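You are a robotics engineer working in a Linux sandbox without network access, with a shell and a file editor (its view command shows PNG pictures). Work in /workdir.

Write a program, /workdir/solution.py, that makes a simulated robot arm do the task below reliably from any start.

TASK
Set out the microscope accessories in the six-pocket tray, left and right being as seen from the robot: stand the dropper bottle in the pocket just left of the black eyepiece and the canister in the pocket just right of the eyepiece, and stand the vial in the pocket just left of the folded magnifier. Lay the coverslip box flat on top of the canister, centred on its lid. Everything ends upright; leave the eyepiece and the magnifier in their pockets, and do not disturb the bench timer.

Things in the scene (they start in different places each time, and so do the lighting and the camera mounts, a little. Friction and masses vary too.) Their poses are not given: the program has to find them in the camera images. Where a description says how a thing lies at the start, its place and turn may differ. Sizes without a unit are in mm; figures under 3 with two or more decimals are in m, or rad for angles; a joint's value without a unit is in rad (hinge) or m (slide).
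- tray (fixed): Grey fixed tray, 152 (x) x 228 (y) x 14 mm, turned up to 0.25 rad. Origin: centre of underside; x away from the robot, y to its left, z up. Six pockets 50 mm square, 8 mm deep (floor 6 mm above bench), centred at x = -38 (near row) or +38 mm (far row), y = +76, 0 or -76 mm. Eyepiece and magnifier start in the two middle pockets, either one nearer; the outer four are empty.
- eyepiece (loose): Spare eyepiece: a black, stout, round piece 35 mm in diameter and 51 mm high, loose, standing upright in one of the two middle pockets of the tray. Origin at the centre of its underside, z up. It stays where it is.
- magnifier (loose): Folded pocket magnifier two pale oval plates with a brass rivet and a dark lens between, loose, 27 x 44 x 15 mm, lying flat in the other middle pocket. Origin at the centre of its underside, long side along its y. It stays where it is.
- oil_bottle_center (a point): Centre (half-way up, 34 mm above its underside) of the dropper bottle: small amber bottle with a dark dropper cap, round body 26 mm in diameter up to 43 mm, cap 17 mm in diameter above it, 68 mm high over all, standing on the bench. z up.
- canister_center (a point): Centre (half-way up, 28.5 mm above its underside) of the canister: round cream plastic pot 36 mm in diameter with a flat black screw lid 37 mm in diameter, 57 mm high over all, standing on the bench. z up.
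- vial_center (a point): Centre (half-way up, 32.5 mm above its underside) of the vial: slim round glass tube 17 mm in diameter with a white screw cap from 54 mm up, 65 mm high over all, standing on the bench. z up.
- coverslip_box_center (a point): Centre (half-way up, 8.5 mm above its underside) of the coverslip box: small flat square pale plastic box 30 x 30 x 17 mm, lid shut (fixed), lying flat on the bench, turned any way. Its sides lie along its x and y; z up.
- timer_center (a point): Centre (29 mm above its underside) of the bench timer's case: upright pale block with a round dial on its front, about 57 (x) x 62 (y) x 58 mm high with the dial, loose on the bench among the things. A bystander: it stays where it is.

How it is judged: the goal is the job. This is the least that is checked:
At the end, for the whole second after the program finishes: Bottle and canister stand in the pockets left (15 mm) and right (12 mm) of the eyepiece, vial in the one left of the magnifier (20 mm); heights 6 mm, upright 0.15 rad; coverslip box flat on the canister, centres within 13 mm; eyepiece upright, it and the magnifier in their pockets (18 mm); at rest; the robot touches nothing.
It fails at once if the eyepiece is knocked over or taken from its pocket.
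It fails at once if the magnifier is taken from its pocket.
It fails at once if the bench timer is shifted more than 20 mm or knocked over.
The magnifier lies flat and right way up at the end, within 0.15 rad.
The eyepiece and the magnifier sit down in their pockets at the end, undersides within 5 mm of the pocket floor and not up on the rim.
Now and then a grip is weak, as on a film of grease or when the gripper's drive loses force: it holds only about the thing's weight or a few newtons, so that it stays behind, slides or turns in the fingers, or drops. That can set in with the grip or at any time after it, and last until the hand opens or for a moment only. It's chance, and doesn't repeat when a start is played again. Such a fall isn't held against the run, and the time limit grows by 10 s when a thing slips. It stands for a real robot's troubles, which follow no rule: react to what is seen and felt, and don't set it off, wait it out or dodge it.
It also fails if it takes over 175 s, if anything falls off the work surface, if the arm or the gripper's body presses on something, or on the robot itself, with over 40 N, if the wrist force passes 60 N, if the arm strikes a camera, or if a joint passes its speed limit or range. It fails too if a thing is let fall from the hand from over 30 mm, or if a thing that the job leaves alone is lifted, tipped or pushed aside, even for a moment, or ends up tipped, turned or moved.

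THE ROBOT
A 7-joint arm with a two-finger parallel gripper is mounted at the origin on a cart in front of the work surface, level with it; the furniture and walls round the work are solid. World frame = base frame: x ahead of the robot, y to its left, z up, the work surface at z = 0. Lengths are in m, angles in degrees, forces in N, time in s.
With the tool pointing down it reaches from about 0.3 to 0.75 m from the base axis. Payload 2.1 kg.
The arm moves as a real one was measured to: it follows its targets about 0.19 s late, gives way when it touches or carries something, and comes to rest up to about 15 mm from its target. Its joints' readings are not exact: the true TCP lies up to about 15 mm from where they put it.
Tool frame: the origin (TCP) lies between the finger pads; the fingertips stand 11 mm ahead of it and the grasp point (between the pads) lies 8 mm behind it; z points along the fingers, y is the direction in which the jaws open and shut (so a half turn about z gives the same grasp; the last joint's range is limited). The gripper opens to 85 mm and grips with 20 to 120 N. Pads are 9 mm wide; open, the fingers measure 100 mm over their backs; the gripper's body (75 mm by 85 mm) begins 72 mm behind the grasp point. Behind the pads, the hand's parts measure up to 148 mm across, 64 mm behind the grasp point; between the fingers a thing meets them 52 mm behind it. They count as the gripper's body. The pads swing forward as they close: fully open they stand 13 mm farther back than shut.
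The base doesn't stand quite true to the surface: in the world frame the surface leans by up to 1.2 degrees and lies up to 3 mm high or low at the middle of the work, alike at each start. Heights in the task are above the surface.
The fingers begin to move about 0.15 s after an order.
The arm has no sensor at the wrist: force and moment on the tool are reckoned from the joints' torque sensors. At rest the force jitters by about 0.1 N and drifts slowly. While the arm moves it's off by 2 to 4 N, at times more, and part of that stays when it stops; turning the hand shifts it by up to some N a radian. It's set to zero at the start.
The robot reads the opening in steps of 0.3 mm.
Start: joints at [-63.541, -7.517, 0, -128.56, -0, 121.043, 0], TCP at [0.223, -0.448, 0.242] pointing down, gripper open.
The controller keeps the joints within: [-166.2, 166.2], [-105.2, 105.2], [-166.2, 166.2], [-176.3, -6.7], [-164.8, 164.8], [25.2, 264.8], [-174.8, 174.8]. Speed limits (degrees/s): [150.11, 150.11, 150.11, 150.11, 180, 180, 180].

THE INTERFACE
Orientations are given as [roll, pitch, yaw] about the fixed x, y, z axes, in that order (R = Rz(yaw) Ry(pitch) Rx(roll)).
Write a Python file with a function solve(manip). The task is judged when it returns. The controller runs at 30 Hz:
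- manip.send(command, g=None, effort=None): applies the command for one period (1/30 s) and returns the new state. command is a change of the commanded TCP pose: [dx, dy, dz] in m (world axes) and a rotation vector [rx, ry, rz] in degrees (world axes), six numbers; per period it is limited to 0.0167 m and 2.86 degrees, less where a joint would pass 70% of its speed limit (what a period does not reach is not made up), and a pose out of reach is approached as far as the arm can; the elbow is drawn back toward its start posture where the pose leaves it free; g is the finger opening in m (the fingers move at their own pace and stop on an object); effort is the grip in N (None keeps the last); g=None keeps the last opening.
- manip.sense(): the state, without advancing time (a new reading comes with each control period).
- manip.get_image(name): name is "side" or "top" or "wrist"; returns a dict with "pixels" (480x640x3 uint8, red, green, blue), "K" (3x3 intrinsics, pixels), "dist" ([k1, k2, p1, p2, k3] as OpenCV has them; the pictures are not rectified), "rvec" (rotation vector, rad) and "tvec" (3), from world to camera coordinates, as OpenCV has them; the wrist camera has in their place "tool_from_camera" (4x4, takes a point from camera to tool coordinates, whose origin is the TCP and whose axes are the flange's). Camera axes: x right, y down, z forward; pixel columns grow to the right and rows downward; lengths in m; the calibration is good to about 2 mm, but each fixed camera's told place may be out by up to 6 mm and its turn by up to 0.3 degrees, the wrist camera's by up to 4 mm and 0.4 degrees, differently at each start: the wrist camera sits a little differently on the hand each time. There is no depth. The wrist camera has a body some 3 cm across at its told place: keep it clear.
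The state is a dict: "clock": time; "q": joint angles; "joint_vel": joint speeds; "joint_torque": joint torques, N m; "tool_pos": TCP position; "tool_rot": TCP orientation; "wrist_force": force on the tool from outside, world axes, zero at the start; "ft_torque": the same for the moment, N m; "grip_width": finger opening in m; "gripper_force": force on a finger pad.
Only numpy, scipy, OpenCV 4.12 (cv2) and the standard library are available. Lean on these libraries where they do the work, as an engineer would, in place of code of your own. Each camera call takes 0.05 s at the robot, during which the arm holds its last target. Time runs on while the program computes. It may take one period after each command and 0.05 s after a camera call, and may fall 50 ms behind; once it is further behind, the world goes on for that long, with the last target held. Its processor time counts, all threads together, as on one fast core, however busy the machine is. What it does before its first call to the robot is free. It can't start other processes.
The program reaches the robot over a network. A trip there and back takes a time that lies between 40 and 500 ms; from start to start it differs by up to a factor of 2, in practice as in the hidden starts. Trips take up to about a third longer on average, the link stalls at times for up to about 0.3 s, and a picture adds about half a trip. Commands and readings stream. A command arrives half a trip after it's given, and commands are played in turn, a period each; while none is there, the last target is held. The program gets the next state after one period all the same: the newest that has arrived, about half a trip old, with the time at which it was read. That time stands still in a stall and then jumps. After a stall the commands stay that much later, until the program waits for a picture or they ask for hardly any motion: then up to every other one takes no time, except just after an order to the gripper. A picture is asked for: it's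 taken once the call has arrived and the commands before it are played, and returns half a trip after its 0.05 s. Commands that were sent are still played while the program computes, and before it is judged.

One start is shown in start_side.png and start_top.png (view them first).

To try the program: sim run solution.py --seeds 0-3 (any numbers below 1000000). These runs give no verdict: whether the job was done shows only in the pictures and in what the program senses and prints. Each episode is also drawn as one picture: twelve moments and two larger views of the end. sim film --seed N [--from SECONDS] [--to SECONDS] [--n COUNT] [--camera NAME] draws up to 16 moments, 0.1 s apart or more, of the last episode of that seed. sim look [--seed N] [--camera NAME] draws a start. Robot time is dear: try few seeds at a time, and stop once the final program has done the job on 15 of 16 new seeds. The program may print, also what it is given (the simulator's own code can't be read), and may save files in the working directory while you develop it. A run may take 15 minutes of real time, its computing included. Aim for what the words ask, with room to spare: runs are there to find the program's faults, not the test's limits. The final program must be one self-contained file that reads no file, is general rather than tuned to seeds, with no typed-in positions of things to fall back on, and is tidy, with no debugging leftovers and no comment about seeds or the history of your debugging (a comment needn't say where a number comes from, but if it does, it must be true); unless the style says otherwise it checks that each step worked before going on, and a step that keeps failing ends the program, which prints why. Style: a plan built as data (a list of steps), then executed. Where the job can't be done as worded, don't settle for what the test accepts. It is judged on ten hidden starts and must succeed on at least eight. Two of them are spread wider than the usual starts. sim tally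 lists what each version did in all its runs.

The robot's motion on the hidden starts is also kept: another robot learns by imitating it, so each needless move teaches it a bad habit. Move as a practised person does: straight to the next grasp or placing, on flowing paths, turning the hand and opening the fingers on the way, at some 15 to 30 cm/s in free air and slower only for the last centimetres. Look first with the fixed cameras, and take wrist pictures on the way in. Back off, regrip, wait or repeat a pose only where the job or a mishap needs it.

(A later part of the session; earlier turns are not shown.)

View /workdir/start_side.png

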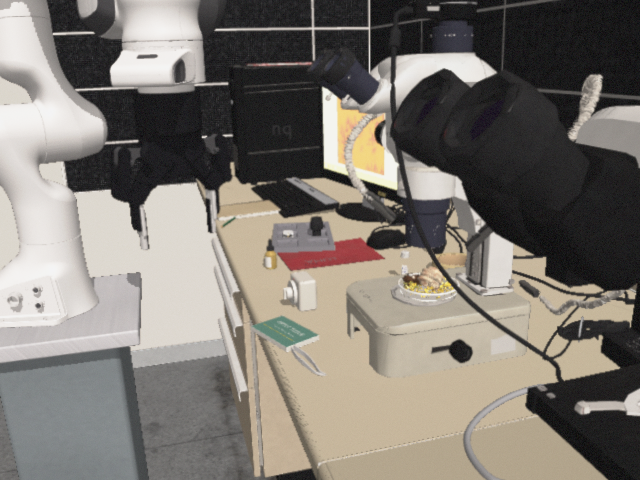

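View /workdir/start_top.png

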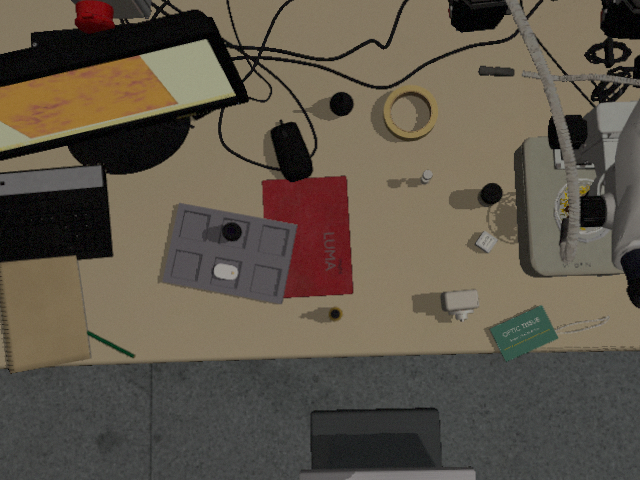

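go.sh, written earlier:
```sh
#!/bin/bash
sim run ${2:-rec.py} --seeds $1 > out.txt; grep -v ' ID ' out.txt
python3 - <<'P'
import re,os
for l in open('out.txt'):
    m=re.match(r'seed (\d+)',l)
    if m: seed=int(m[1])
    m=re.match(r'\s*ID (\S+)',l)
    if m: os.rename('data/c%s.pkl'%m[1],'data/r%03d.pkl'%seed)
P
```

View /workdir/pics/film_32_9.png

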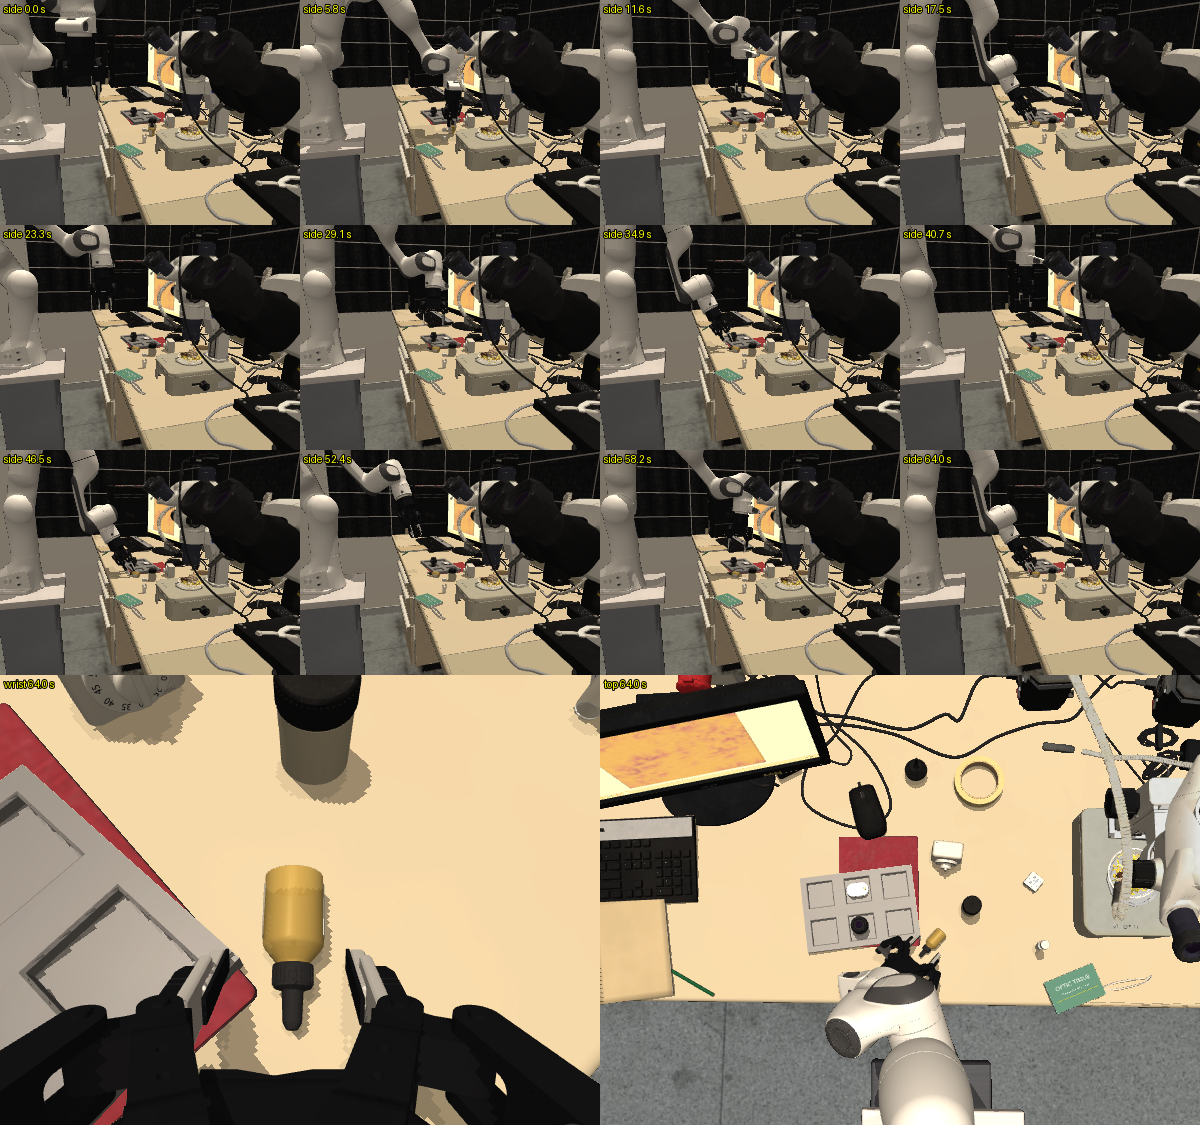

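```bash
cd /workdir && cat -n solution.py | sed -n 785,865p
```

```bash
cd /workdir && cat -n solution.py | sed -n '1100,$p'; cat rec.py drop.py go.sh ed.py trace.py
```

View /workdir/pics/film_32_8.png

```text
   785	        clock = self.clock
   786	        self.state = self.manip.send(np.r_[move[:3], np.degrees(move[3:])], opening, GRIP)
   787	        if self.clock > clock:
   788	            self.compare(np.array(correct))
   789	
   790	    def advance_twin(self):
   791	        self.twin.advance()
   792	        self.history.append((self.twin.frame, self.twin.q))
   793	
   794	    def compare(self, correct):
   795	        """Put the gap between the reading and the twin down to lateness along the path, and the rest to the model."""
   796	        whole, part = divmod((self.trip + self.COMMAND_DELAY + self.lateness) / DT, 1)
   797	        (newer, q), (older, _) = self.history[-1 - int(whole)], self.history[-2 - int(whole)]
   798	        self.twin.swivel(0.05 * (np.radians(self.state["q"]) - q))
   799	        velocity = twist(older, newer) / DT
   800	        gap = twist(moved(newer, -part * DT * velocity), self.frame()) - self.departure
   801	        metric = np.array([1, 1, 1, 0.02, 0.02, 0.02])
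   802	        pace = velocity @ (metric * velocity)
   803	        early = gap @ (metric * velocity) / (pace + 0.04 ** 2)
   804	        self.lateness = np.clip(0.98 * self.lateness - 0.5 * early, -0.05, 0.45)
   805	        limit = np.array([MM] * 3 + [0.004] * 3)
   806	        self.departure += np.clip(0.3 / (1 + pace / 0.12 ** 2) * (gap - early * velocity), -limit, limit) * correct
   807	        self.departure = np.clip(self.departure, -25 * limit, 25 * limit)
   808	
   809	    def hold(self, seconds, opening=None):
   810	        for _ in range(round(seconds / DT)):
   811	            self.step(self.hand, opening, correct=np.zeros(6))
   812	
   813	    def follow(self, path, speed, opening=None, watch=None):
   814	        """The fingers take up `opening` in the second half of the way, when they are well clear."""
   815	        hands = timed(path, speed)
   816	        for i, hand in enumerate(hands):
   817	            self.step(hand, opening if 2 * i >= len(hands) - 1 else None)
   818	            if watch:
   819	                watch()
   820	
   821	    def settle(self, good, seconds):
   822	        """Keep correcting until `good(error)` holds, but for no longer than that."""
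   823	        for _ in range(round(seconds / DT)):
   824	            if good(self.error):
   825	                return
   826	            self.step(self.hand)
   827	
   828	    def picture(self, camera):
   829	        clock = self.clock
   830	        image = self.manip.get_image(camera)
   831	        self.state = self.manip.sense()
   832	        took = self.clock - clock
   833	        if clock > 0 and took > 0.05:
   834	            self.trip = min(self.trip, (took - 0.05) / 1.5)
   835	        self.lateness = 0.0
   836	        for _ in range(round(took / DT)):
   837	            self.advance_twin()
   838	        return image
   839	
   840	
   841	# ---------------------------------------------------------------- the job
   842	
   843	@dataclass(frozen=True)
   844	class Step:
   845	    thing: str
   846	    on: str             # "tray", or the thing to stack it on
   847	    beside: str = ""    # for the tray: what is in the middle of the pocket's row
   848	    side: int = 0
   849	
   850	
   851	# The pockets farthest from the loose things come first, so that nothing is carried over the stack.
   852	PLAN = [
   853	    Step("bottle", on="tray", beside="eyepiece", side=LEFT),
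   854	    Step("vial", on="tray", beside="magnifier", side=LEFT),
   855	    Step("canister", on="tray", beside="eyepiece", side=RIGHT),
   856	    Step("box", on="canister"),
   857	]
   858	
   859	
   860	def crowding(room):
   861	    """The cost, on a par with radians of turning, of having too little room."""
   862	    return 250 * np.maximum(CLEARANCE - room, 0)
   863	
   864	
   865	def grasp_at(shape, frame, yaw, lean):
```

```text
  1100	    def close(self):
  1101	        arm, wide, widths = self.arm, self.arm.opening, deque(maxlen=3)
  1102	        for _ in range(round(2 / DT)):
  1103	            clock = arm.clock
  1104	            arm.hold(DT, 0.0)
  1105	            if arm.clock > clock:
  1106	                widths.append(arm.opening)
  1107	            if len(widths) == 3 and np.ptp(widths) < 0.5 * MM and arm.opening < wide - 2 * MM:
  1108	                return
  1109	
  1110	    def carry(self, name, held, end):
  1111	        """Carry the thing, high enough even if it slides down between the fingers."""
  1112	        shape, origin = SHAPES[name], self.arm.hand
  1113	
  1114	        def watch():
  1115	            if self.arm.opening < EMPTY:
  1116	                barely_moved = np.linalg.norm(self.arm.state["tool_pos"][:2] - origin[:2]) < 0.08
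  1117	                raise Mishap(f"the {name} slipped out of the fingers", None if barely_moved else name)
  1118	
  1119	        heights = np.array([-shape.slack, 0, 20 * MM]) + shape.width / 2
  1120	        load = np.c_[apply(held, np.outer(heights, UP)), np.full(3, shape.width / 2)]
  1121	        self.travel(end, carried=name, load=load, watch=watch)
  1122	
  1123	    def place(self, step, held):
  1124	        arm, scene, name, shape = self.arm, self.scene, step.thing, SHAPES[step.thing]
  1125	        goal, lean = scene.goal(step), arm.hand[4]
  1126	        hands = np.array([holding(held, goal, yaw, lean) for yaw in heading(goal) + np.radians(np.arange(-130, 131, 5))])
  1127	        room = clearance(hands, hand_balls(shape.width + JAW_PLAY), scene.solids(but=[name, step.on]) + list(FURNITURE))
  1128	        hand = self.choose(hands, np.abs(hands[:, 3] - arm.hand[3]) + crowding(room))
  1129	
  1130	        if step.on == "tray":
  1131	            self.carry(name, held, drawn_back(hand, (shape.slack + 24 * MM) / np.cos(lean)))
  1132	        else:   # from a little to one side, where the load does not hide the lid
  1133	            self.carry(name, held, shifted(drawn_back(hand, 60 * MM), 18 * MM * hand_rotation(hand)[:, 0]))
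  1134	        view = self.wrist_view()
  1135	        if arm.opening < EMPTY:
  1136	            raise Mishap(f"the {name} slipped out of the fingers", name)
  1137	        seen = self.inspect_grip(view, shape, held)
  1138	        if seen is not held:
  1139	            print(f"{arm.clock:5.1f} s: the {name} has shifted in the fingers")
  1140	        if seen is not None:
  1141	            held = seen
  1142	        view.hide(apply(arm.frame() @ held, shape.hull))
  1143	        try:
  1144	            if step.on == "tray":
  1145	                pivot = apply(np.linalg.inv(scene.tray), goal)
  1146	                fit = self.sight(view, "tray", TRAY_PARTS, scene.tray, pivot, turn=0.01, count=200)
  1147	            else:
  1148	                pivot = SHAPES[step.on].height * UP
  1149	                fit = self.sight(view, step.on, SHAPES[step.on].parts, scene.things[step.on], pivot)
  1150	        except Mishap:
  1151	            self.put_aside(name, held, lean)
  1152	            raise
  1153	        doubt = min(fit.spread[2], 4 * MM) if seen is not None else shape.slack
  1154	        self.set_down(name, self.aimed(holding(held, apply(fit.frame, pivot), hand[3], lean)), doubt)
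  1155	        scene.things[name] = pose(goal, heading((hand_rotation(hand) @ held[:3, 0])) * UP)
  1156	
  1157	    def put_aside(self, name, held, lean):
  1158	        """Put the thing down on a free part of the bench, with the hand at the given lean.
  1159	
  1160	        If it ends up lying, it is laid across the line to the robot, with room for the grasp that will raise it.
  1161	        """
  1162	        arm, shape = self.arm, SHAPES[name]
  1163	        hands, nexts = [], []
  1164	        lying = is_lying(hand_frame(np.r_[arm.hand[:4], lean]) @ held)
  1165	        for spot in np.stack(np.meshgrid(*SPARE_AREA, [0.0]), -1).reshape(-1, 3):
  1166	            for yaw in heading(spot) + np.radians([-90, 90] if lying else [-120, -90, -60, -30, 0, 30, 60, 90, 120]):
  1167	                hand = np.r_[spot, yaw, lean]
  1168	                frame = hand_frame(hand) @ held
  1169	                body = apply(frame, shape.hull)
  1170	                hands.append(shifted(hand, np.r_[(spot - body.mean(0))[:2], -body[:, 2].min()]))
  1171	                nexts.append(np.r_[hands[-1][:4], 0.7 * np.sign(np.cos(yaw - heading(frame[:3, 2]))) if lying else 0])
  1172	        hands, solids = np.array(hands), self.scene.solids(but=[name]) + list(FURNITURE)
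  1173	        balls = np.vstack([hand_balls(shape.width + JAW_PLAY), np.r_[shape.centre(held), 50 * MM]])
  1174	        room = np.minimum(clearance(hands, balls, solids), clearance(np.array(nexts), balls, solids))
  1175	        hand = self.choose(hands, self.effort(hands) + 5 * np.linalg.norm((hands - arm.hand)[:, :2], axis=1) + crowding(room))
  1176	        self.carry(name, held, shifted(hand, 45 * MM * UP))
  1177	        self.set_down(name, shifted(hand, self.misalignment.at(hand)[0]), 8 * MM)
  1178	        self.scene.things[name] = shape.settled(hand_frame(hand) @ held)
  1179	
  1180	    def aimed(self, hand):
  1181	        """The pose to ask for so that the hand comes down to where the wrist picture put `hand`."""
  1182	        return shifted(hand, (self.arm.hand[2] - hand[2]) * apply(pose(rotvec=heading(hand) * UP), DESCENT_DRIFT))
  1183	
  1184	    def set_down(self, name, hand, doubt):
  1185	        """Lower the thing until its support is felt, take the pressure off and let go."""
  1186	        arm, shape, forces = self.arm, SHAPES[name], []
  1187	        near = shifted(hand, min(4 * MM + 1.5 * doubt, arm.hand[2] - hand[2] - 5 * MM) * UP)
  1188	        descent = list(timed(curve([arm.hand, shifted(near, 0.5 * (arm.hand[2] - near[2]) * UP), near]), APPROACH_SPEED))
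  1189	        quick = len(descent)
  1190	        descent += [shifted(near, -drop * UP)
  1191	                    for drop in np.arange(0, near[2] - hand[2] + 15 * MM + min(doubt, 10 * MM), TOUCH_SPEED * DT)[1:]]
  1192	        felt = False
  1193	        for i, target in enumerate(descent):
  1194	            arm.step(target, correct=(1, 1, 1, 1, 1, 1) if i < quick else (1, 1, 0, 0, 0, 0))
  1195	            forces.append(arm.force)
  1196	            if i > 4 and sorted(forces[-4:])[-2] > np.median(forces) + (2.5 if i >= quick else 6):
  1197	                felt = True
  1198	                break
  1199	        gripped = arm.opening > EMPTY
  1200	        eased = shifted(arm.hand, max(arm.error[2] - 2 * MM, 0) * UP)
  1201	        for target in np.linspace(arm.hand, eased, 7):
  1202	            arm.step(target, shape.width + JAW_PLAY, correct=np.zeros(6))
  1203	        self.lift = max(shape.height - shape.tip_height, 25 * MM)
  1204	        if not gripped:
  1205	            raise Mishap(f"the {name} slipped out of the fingers", name)
  1206	        if not felt or arm.state["tool_pos"][2] > near[2] + 2 * MM:
  1207	            raise Mishap(f"the {name} did not touch down where it should", name)
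  1208	
  1209	    # ------------------------------------------------------------ running the plan
  1210	
  1211	    def attempt(self, step):
  1212	        """Put the thing in its place or, if it has fallen over, nearer to standing."""
  1213	        name = step.thing
  1214	        grasp, lean = self.choose_grasp(name)
  1215	        held = self.pick(name, grasp)
  1216	        if is_upright(self.scene.things[name]):
  1217	            self.place(step, held)
  1218	            print(f"{self.arm.clock:5.1f} s: placed the {name}")
  1219	        else:
  1220	            self.put_aside(name, held, lean)
  1221	            print(f"{self.arm.clock:5.1f} s: put the fallen {name} down in the open")
  1222	
  1223	    def recover(self, mishap):
  1224	        """Free the fingers and, unless the thing is thought to have stayed behind, look for it."""
  1225	        print(f"{self.arm.clock:5.1f} s: {mishap}")
  1226	        self.arm.hold(0.3, max(self.arm.opening, 40 * MM))
  1227	        if mishap.astray:
  1228	            self.review(mishap.astray)
  1229	
  1230	    def run(self, plan):
  1231	        tries, reviewed = Counter(), False
  1232	        while True:
  1233	            step = next((step for step in plan if not self.scene.fulfils(step)), None)
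  1234	            if step is None and reviewed:
  1235	                return
  1236	            if self.arm.clock > TIME_LIMIT:
  1237	                raise Failure("time has run out")
  1238	            if step is None:
  1239	                self.review()
  1240	                reviewed = True
  1241	                continue
  1242	            tries[step] += 1
  1243	            if tries[step] > TRIES:
  1244	                raise Failure(f"the {step.thing} is still not in place after {TRIES} tries")
  1245	            try:
  1246	                reviewed = False
  1247	                self.attempt(step)
  1248	            except Mishap as mishap:
  1249	                self.recover(mishap)
  1250	
  1251	
  1252	def solve(manip):
  1253	    try:
  1254	        Worker(manip).run(PLAN)
  1255	        print("Done: the top camera shows everything in its place.")
  1256	    except Failure as failure:
  1257	        print(f"Stopped: {failure}.")
QUIET=True
import pickle,sys,types,traceback,numpy as np
mod=types.ModuleType('sol');sys.modules['sol']=mod
exec(compile(open('solution.py').read(),'solution.py','exec'),mod.__dict__)
class Rec:
    def __init__(s,m): s.m=m;s.log=[];s.pics=[];s.fits=[]
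    def sense(s): return s.m.sense()
    def send(s,c,g=None,e=None):
        r=s.m.send(c,g,e);s.log.append((np.array(c),g,r));return r
    def get_image(s,n):
        im=s.m.get_image(n);s.pics.append((n,len(s.log),s.m.sense(),im));return im
def solve(m,hook=None):
    r=Rec(m);V=mod.View;f0=V.fit
    def fit(self,parts,frame,*a,**k):
        o=f0(self,parts,frame,*a,**k);r.fits.append((len(r.pics)-1,self.frame,self.hidden.copy() if self.hidden.any() else None,parts,frame,o.frame,o.support));return o
    V.fit=fit
    W=mod.Worker;s0=W.sight
    def sight(self,view,name,parts,frame,pivot=(0,0,0),**k):
        pl=mod.apply(frame,pivot);pr=self.misalignment.at(pl)[0];o=s0(self,view,name,parts,frame,pivot,**k)
        QUIET or print('     sight',name,np.round(pr*1e3,1),np.round((mod.apply(o.frame,pivot)-pl)*1e3,1),np.round(o.spread*1e3,1),round(o.support,2),np.round(np.degrees(self.arm.hand[3:])),'dep',np.round(self.arm.departure[:3]*1e3,1));return o
    W.sight=sight
    if hook: hook(mod,r)
    try: mod.solve(r)
    except Exception: print(traceback.format_exc())
    finally: save(r)
def save(r):
    h='%.5f'%r.pics[0][3]['tvec'][0]
    pickle.dump(dict(log=r.log,pics=r.pics,fits=r.fits),open('data/c%s.pkl'%h,'wb'));print('ID',h)
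# development only: opens the fingers in mid-carry to imitate a drop
import numpy as np
exec(open('rec.py').read().replace('def solve(','def solve0('))
WHICH=eval(open('which.txt').read())
def solve(m):
    def hook(mod,r):
        W=mod.Worker;c0=W.carry;send=r.send;st=dict(n=None);done=set()
        def carry(self,name,held,end):
            if name in WHICH and name not in done:
                done.add(name);st['n']=WHICH[name];st['w']=self.arm.opening
            try: c0(self,name,held,end)
            finally: st['n']=None
        def s2(c,g=None,e=None):
            if st['n'] is not None:
                st['n']-=1
                if st['n']==0: g=st['w']+.006;print('  (forced drop)')
                if st['n']==-7: g=0.
            return send(c,g,e)
        W.carry=carry;r.send=s2
    solve0(m,hook)
#!/bin/bash
sim run ${2:-rec.py} --seeds $1 > out.txt; grep -v ' ID ' out.txt
python3 - <<'P'
import re,os
for l in open('out.txt'):
    m=re.match(r'seed (\d+)',l)
    if m: seed=int(m[1])
    m=re.match(r'\s*ID (\S+)',l)
    if m: os.rename('data/c%s.pkl'%m[1],'data/r%03d.pkl'%seed)
P
s=open('solution.py').read()
def rep(a,b):
    global s
    assert s.count(a)==1,(a,s.count(a));s=s.replace(a,b)
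def between(a,b,new):
    global s
    i=s.index(a);j=s.index(b,i);s=s[:i]+new+s[j:]
def save(): open('solution.py','w').write(s)
import sys
from util import *
from scipy.spatial.transform import Rotation as Rot
d=pickle.load(open('data/r%03d.pkl'%int(sys.argv[1]),'rb'));t0,t1=map(float,sys.argv[2:4])
p=d['pics'][0][2]['tool_pos']+np.cumsum([l[0][:3] for l in d['log']],0)
for i,(c,g,s) in enumerate(d['log']):
    if t0<=s['clock']<=t1 and i%int(sys.argv[4] if len(sys.argv)>4 else 2)==0: print('%.2f'%s['clock'],np.round(p[i]*1e3,1),np.round(s['tool_pos']*1e3,1),np.round(s['tool_rot'],1),np.round(s['joint_vel'],1),np.round(s['wrist_force'],1),round(s['grip_width']*1e3,1),round(s['gripper_force']))
```

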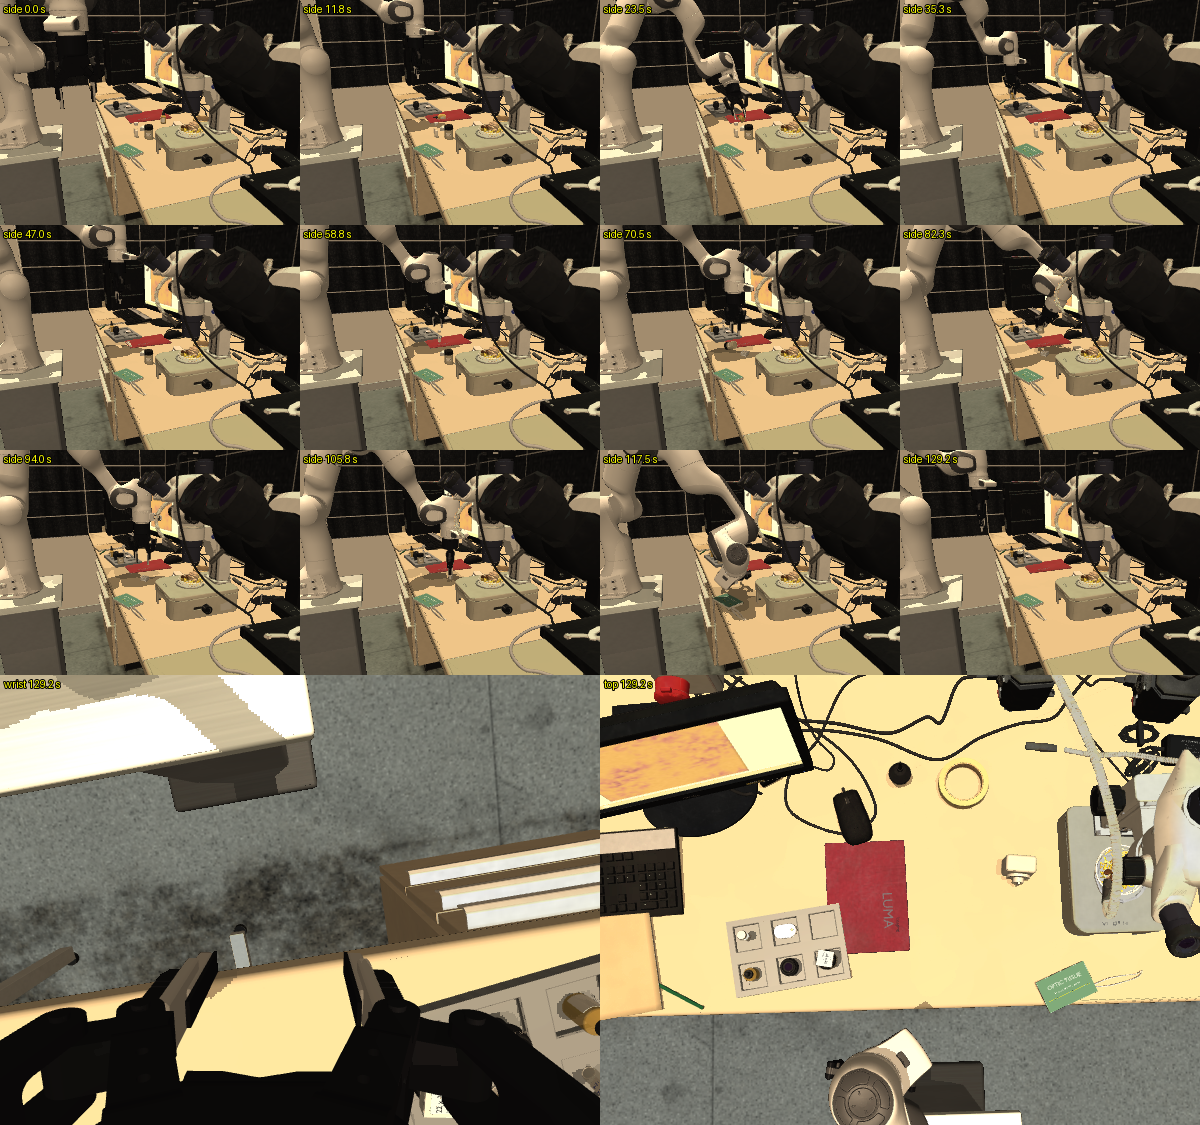

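```bash
cd /workdir && cat out.txt | tail -32; python3 trace.py 9 15 22 3 | cut -c1-200
```

```text
     75.5 s: found the canister fallen over
     84.7 s: put the fallen canister down in the open
     92.2 s: placed the canister
      (forced drop)
     97.4 s: the box slipped out of the fingers
    102.5 s: found the box fallen over
    109.6 s: put the fallen box down in the open
    117.1 s: put the fallen box down in the open
    125.3 s: placed the box
    Done: the top camera shows everything in its place.
    ID 0.08091
seed 9: ran (63.98 s, 2.86 s of it while the program computed)
  peaks (forces smoothed over 0.04 s; joint_speed as a share of its limit): {'wrist_N': 51.56, 'joint_speed': 0.4}
  printed:
      (forced drop)
      6.9 s: the bottle slipped out of the fingers
     12.1 s: found the bottle fallen over
     17.8 s: the hand did not get to the bottle
     20.9 s: the fingers struck something on the way to the bottle
     27.1 s: found the bottle fallen over
     32.6 s: the hand did not get to the bottle
     35.7 s: the fingers struck something on the way to the bottle
     41.9 s: found the bottle fallen over
     47.4 s: the hand did not get to the bottle
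     50.5 s: the fingers struck something on the way to the bottle
     56.7 s: found the bottle fallen over
     62.2 s: the hand did not get to the bottle
    Stopped: the bottle is still not in place after 8 tries.
    ID 0.08610
seed 8 drawn, picture: /workdir/pics/film_32_8.png
seed 9 drawn, picture: /workdir/pics/film_32_9.png
2 run
15.04 [450.8  47.5 116.4] [467.   38.7 129.9] [-180.    30.9  122.4] [ -1.8 -19.   -0.  -29.6 -57.3  30.5  -7. ] [-5.5  1.3 -1.8] 47.9 0
15.14 [454.2  53.8  73.2] [463.2  40.5 130.2] [-180.    32.5  128.3] [ -3.8 -17.5   0.  -26.1 -53.8  26.5  -0. ] [-4.7  1.6 -1.6] 47.9 0
15.23 [462.7  55.7  62.8] [459.2  42.  129.4] [-179.9   33.8  132.6] [ -5.8  -9.6   2.4 -19.5 -49.8  21.3  12.6] [-5.5  0.3 -0.6] 47.9 0
15.34 [461.5  53.9  65.8] [454.8  44.3 122. ] [-179.9   34.8  135.9] [ -6.7  12.5   3.   -8.3 -56.9  19.   35.7] [-6.4  0.1 -1. ] 47.9 0
15.44 [458.1  52.3  65.9] [452.1  46.5 104.4] [-179.9   35.3  137.9] [ -4.3  33.1  -0.    1.5 -65.   14.7  55.1] [-5.9  1.4 -1.1] 47.9 0
15.53 [455.4  51.4  66.5] [449.6  47.5  84.7] [-179.6   35.2  138.8] [ -2.6  35.   -0.    8.8 -47.4   7.2  46.8] [-6.2 -0.7 -2.8] 47.9 0
15.64 [451.8  50.3  66.4] [449.   48.5  68.7] [-179.6   34.9  139. ] [ -1.4  18.7  -0.    6.9 -19.5   3.2  21.5] [-5.  -0.3 -2.7] 47.9 0
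15.74 [451.1  50.3  64. ] [449.3  48.9  63. ] [-179.6   34.7  138.9] [-0.6  4.6 -0.   2.1 -4.   0.9  5.4] [-4.5  0.3 -2.4] 47.9 0
16.13 [454.5  47.9  57.9] [449.5  49.1  62.4] [-179.7   34.7  138.8] [-0.  0. -0. -0.  0. -0. -0.] [-4.7  0.5 -1.6] 47.9 0
16.23 [460.9  48.4  40.2] [449.5  49.1  62.4] [-179.7   34.7  138.8] [-0.  0. -0. -0.  0.  0.  0.] [-4.8  0.5 -1.5] 47.9 0
16.32 [466.7  45.9  28. ] [449.5  49.1  62.4] [-179.7   34.7  138.8] [ 0.  -0.  -0.2 -0.  -0.1  0.   1.4] [-4.9  0.7 -1.5] 47.9 0
16.43 [472.9  40.9  22. ] [449.9  48.2  61.5] [-179.9   34.7  138.6] [ 0.   6.2 -2.1  3.1 -9.9  0.5  9.5] [-5.3  0.7 -0.8] 47.9 0
16.53 [478.5  36.3  13.2] [452.1  47.   55.8] [180.   34.7 138.5] [ -0.9  19.7  -4.2  10.1 -23.7   3.   21. ] [-5.7  0.1 -0.9] 47.9 0
16.63 [483.5  32.3   3.4] [456.1  44.4  45.6] [180.   34.8 138.6] [ -1.9  25.7  -5.6  14.2 -30.6   3.   25.3] [-6.   0.1 -2.7] 47.9 0
16.73 [485.9  29.9   3.1] [461.3  40.3  34.7] [180.   34.8 138.7] [ -3.3  24.8  -5.8  15.1 -29.2   3.6  22.2] [-6.2 -0.1 -1.9] 47.9 0
16.83 [484.3  30.3   9. ] [467.1  35.4  24.7] [180.   34.9 138.8] [ -4.2  23.5  -5.   15.3 -26.5   3.2  19.8] [-6.1 -0.3 -1.6] 47.9 0
16.93 [482.2  26.9   9.3] [468.7  34.3  21.5] [179.3  35.  138.6] [ -0.5  -8.5  -1.7  -7.5 -18.2   1.7  14.3] [-18.1  -0.7  14.1] 47.9 8
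17.03 [482.7  25.9   4.8] [470.5  33.7  21.3] [178.8  35.2 138.7] [ -1.3  -0.    0.1  -0.5 -10.6   1.4   8.9] [-25.6   1.1  25.7] 47.9 15
17.12 [482.4  25.3   5. ] [470.3  33.6  21.5] [178.7  35.3 138.8] [-0.2 -0.1 -0.  -0.3 -1.7  0.1  1.2] [-18.6  -0.1  13.1] 47.9 8
17.23 [482.2  24.9   4.5] [470.2  33.5  21.5] [178.8  35.3 138.8] [ 0.1 -0.1  0.1  0.1  5.  -0.4 -5.4] [-17.8   0.7  13.7] 47.9 9
17.33 [482.3  24.6   3.4] [470.2  33.4  21.6] [179.   35.2 138.8] [ 0.1  0.  -0.   0.6  7.   0.1 -6.5] [-17.6   2.1  14.4] 47.9 9
17.43 [484.   24.8   2.4] [470.2  33.4  21.7] [179.2  35.  138.8] [ 0.2  0.   0.   0.5  6.8 -0.  -5.9] [-17.4   2.2  14.7] 47.9 9
17.53 [488.3  22.1  -3.5] [470.2  33.4  21.8] [179.3  34.9 138.8] [ 0.1 -0.   0.   0.4  4.3  0.1 -3.4] [-17.3   2.3  14.8] 47.9 9
17.63 [490.2  22.8  -6.5] [470.2  33.5  21.7] [179.4  34.9 138.7] [ 0.   0.  -0.  -0.1  0.  -0.   0. ] [-17.8   2.4  15.6] 47.9 9
17.73 [490.9  22.5  -8.5] [470.3  33.5  21.6] [179.3  34.9 138.6] [ 0.   0.9 -0.   0.3 -4.   0.   5.4] [-20.2   2.8  18.9] 47.9 11
17.83 [491.9  20.7  -8.8] [470.6  33.6  21.3] [179.   35.1 138.6] [ 0.   0.4 -0.1 -0.3 -9.1  0.   7.9] [-28.4   2.1  26.2] 47.9 15
17.93 [490.8  20.1  -7.6] [470.6  33.5  21.2] [178.8  35.2 138.6] [-0.   0.  -0.1 -0.6 -8.3 -0.   6.8] [-29.1   2.1  26.9] 47.9 15
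18.03 [490.5  19.7  -7.9] [470.6  33.5  21.1] [178.6  35.4 138.7] [-0.   0.  -0.1 -0.2 -3.6  0.   2.7] [-30.3   2.   28.9] 47.9 16
18.12 [488.1  19.5  -2.1] [470.6  33.4  21.1] [178.6  35.4 138.8] [ 0.  -0.1  0.   0.  -0.  -0.   0. ] [-29.9   2.3  29.3] 47.9 16
18.23 [482.5  20.3  13.4] [470.6  33.4  21.1] [178.6  35.4 138.8] [ 0.   0.   0.   0.  -0.1 -0.  -0. ] [-29.8   2.5  29.2] 47.9 16
18.32 [473.1  21.6  28.1] [470.6  33.4  21.1] [178.6  35.4 138.8] [-0.  -0.   0.   0.  -0.1  0.   0.1] [-29.8   2.5  29.2] 47.9 16
18.43 [465.3  24.9  49. ] [470.5  33.3  21.2] [178.8  35.4 138.8] [  0.1  -1.2   0.4  -0.1  10.3  -0.5 -10.3] [-27.5   3.5  26.8] 47.9 15
18.53 [456.3  29.2  71.3] [470.   33.2  22.1] [179.4  35.1 139. ] [  0.1  -1.6   0.5   0.1  21.7  -1.1 -20.9] [-10.2   3.9   5. ] 47.9 3
18.63 [451.   34.4  87. ] [470.2  29.8  24.2] [-179.5   35.1  139. ] [  0.1  -4.3   0.2  -0.   29.9  -9.1 -28.2] [-5.7  0.3 -3.6] 47.9 0
18.73 [449.5  41.3  89.2] [470.5  27.5  30.6] [-178.5   34.9  138.9] [  0.5 -18.3   2.2  -6.6  39.7  -4.1 -37.4] [-4.9  0.  -4. ] 47.9 0
18.83 [451.8  46.6  91. ] [468.9  29.9  44.3] [-178.3   34.8  138.7] [  3.8 -32.4   4.5 -14.   42.7  -4.5 -38.6] [-4.9 -0.3 -2.6] 47.9 0
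18.93 [453.5  45.7  89.3] [466.1  36.   62.1] [-178.6   34.8  138.6] [  5.8 -35.8   4.6 -15.9  34.9  -1.8 -31. ] [-6.2  0.2 -1.4] 47.9 0
19.03 [460.5  38.9  89.3] [462.9  42.7  77.1] [-179.4   34.9  138.7] [  4.6 -26.7   2.2 -13.1  16.8  -0.  -16.5] [-5.9 -0.5 -1.2] 47.9 0
19.13 [466.1  43.6  75.8] [460.6  45.4  86.2] [-179.9   35.1  138.8] [  1.3 -13.5   0.5  -6.8   9.4  -0.1 -10.2] [-5.5 -0.8 -1.4] 47.9 0
19.23 [465.4  45.9  59.6] [459.3  45.1  89.1] [-180.    35.1  138.9] [-0.1 -2.2 -1.7 -1.6  0.3  0.3 -1.5] [-5.3 -0.2 -2.1] 47.9 0
19.33 [465.8  48.   40.2] [459.4  42.7  88.8] [-179.9   35.1  138.8] [-1.9  1.9 -2.1  0.1 -4.   0.4  0. ] [-4.5 -0.1 -2. ] 47.9 0
19.43 [467.   46.4  39.4] [459.  41.  85.] [-179.7   35.   138.7] [ 0.1 11.8  0.3  3.5 -9.7  0.3 13.7] [-5.  -0.3 -1.4] 47.9 0
19.53 [466.6  44.7  51.4] [458.   40.7  74.9] [-179.4   34.9  138.6] [ -0.   24.6  -0.1   8.  -22.8  -0.1  28.7] [-5.1 -0.3 -0.7] 47.9 0
19.63 [463.6  43.4  49.8] [457.2  40.6  59.9] [-179.1   34.7  138.5] [  0.5  28.8  -0.   10.1 -28.5   0.   33.5] [-5.7  0.5 -1.2] 47.9 0
19.73 [457.8  42.2  53.3] [456.7  41.   47.8] [-178.9   34.6  138.6] [  0.8  19.    0.    7.5 -18.4  -0.   20.9] [-5.7 -0.1 -2.9] 47.9 0
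19.82 [457.8  42.3  53.3] [457.1  42.   42.7] [-178.8   34.6  138.7] [ 0.9  2.5  0.   1.7 -3.2  0.   4.1] [-5.6 -0.1 -2.3] 47.9 0
20.27 [453.8  47.7  50.8] [459.3  43.6  45.9] [-179.3   34.9  138.6] [ 0.  -0.6 -0.  -0.  -0.   0.   0. ] [-6.   0.  -2.6] 47.9 0
20.38 [466.4  50.   25.3] [459.4  43.6  46.1] [-179.3   34.9  138.6] [-0. -0. -0. -0. -0. -0.  0.] [-6.1  0.1 -2.7] 47.9 0
20.48 [469.3  47.3  15.9] [459.4  43.7  46.1] [-179.3   34.9  138.6] [ 0.6 -0.5  0.  -0.7 -0.1 -0.   1.6] [-5.7 -0.3 -2.7] 47.9 0
20.57 [475.6  43.5  10.7] [458.5  44.6  45.2] [-179.5   34.9  138.4] [ 1.4  4.4  0.1  1.  -6.5 -0.  10. ] [-5.9 -0.2 -1.3] 47.9 0
20.68 [481.   37.6   0.4] [458.5  45.   39.6] [-179.6   34.9  138.2] [  0.   16.5  -0.9   7.7 -14.2  -0.   18.2] [-5.4  1.  -1.2] 47.9 0
20.77 [487.2  33.   -8.3] [460.2  44.2  30.2] [-179.7   34.7  137.9] [  0.   20.6  -4.1  10.9 -21.3   3.2  22. ] [-5.2  0.1 -1.9] 47.9 0
20.88 [490.4  29.7  -7.4] [464.1  41.8  21. ] [-179.9   34.7  137.7] [  0.1  20.3  -6.9  13.6 -23.9   7.7  19.3] [-9.1  1.9  7.3] 47.9 5
20.98 [488.3  30.   -1.4] [468.1  41.7  21.8] [179.1  35.1 137.4] [  0.2   1.3  -4.4   3.  -22.4   5.   15.1] [-13.8   1.5   9.2] 47.9 5
21.07 [485.6  27.5   1.5] [469.3  41.5  21. ] [178.3  35.2 137.4] [ -0.   -1.6  -2.6  -2.7 -17.8   3.7  13.6] [-32.1   2.4  31.5] 47.9 18
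21.18 [484.5  24.9   3.9] [469.3  41.2  20.9] [177.9  35.3 137.5] [ -0.9  -1.   -1.2  -1.3 -10.1   3.    6.1] [-30.5   3.   27.6] 47.9 16
21.27 [479.9  22.9  11.8] [469.2  41.1  20.9] [177.7  35.3 137.7] [ 0.   0.   0.1 -0.1 -0.5 -0.1 -0. ] [-27.8   3.2  24.2] 47.9 14
21.38 [473.7  24.5  25.7] [469.1  41.   21. ] [177.7  35.3 137.7] [-0.3 -0.   0.   0.1 -0.   0.2 -0. ] [-24.6   4.   20.1] 47.9 12
21.47 [466.1  27.4  45.5] [469.2  41.   21.1] [177.8  35.3 137.7] [ 0.  -0.6 -0.  -0.4  0.  -0.  -1.9] [-24.1   4.6  19.4] 47.9 12
21.57 [458.1  29.6  66.6] [468.8  40.7  21.6] [178.2  35.2 138. ] [ -0.   -1.5   0.3   0.   17.6  -0.4 -17.5] [-13.    5.8   7.1] 47.9 5
21.67 [452.8  30.8  89.8] [469.1  37.3  23.3] [179.2  35.2 138. ] [ -0.2  -2.6  -0.2  -0.2  29.8 -13.7 -27.6] [-6.4  0.8 -3.5] 47.9 0
21.77 [448.8  36.5 111.3] [469.5  32.2  28.7] [-179.3   35.2  137.8] [ -0.1 -14.8   0.7  -4.3  43.2  -5.7 -41.1] [-5.7  0.2 -4.5] 47.9 0
21.88 [447.4  41.9 132.5] [468.8  31.8  41.4] [-178.6   34.9  137.6] [  0.7 -30.8   3.6 -11.1  51.   -5.3 -48.6] [-5.4  1.1 -4.7] 47.9 0
21.98 [440.   47.  159.7] [467.9  34.2  61.6] [-178.7   34.8  137.3] [  2.6 -43.6   2.8 -16.3  49.5  -2.8 -50.4] [-5.3  0.2 -3.6] 47.9 0
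```

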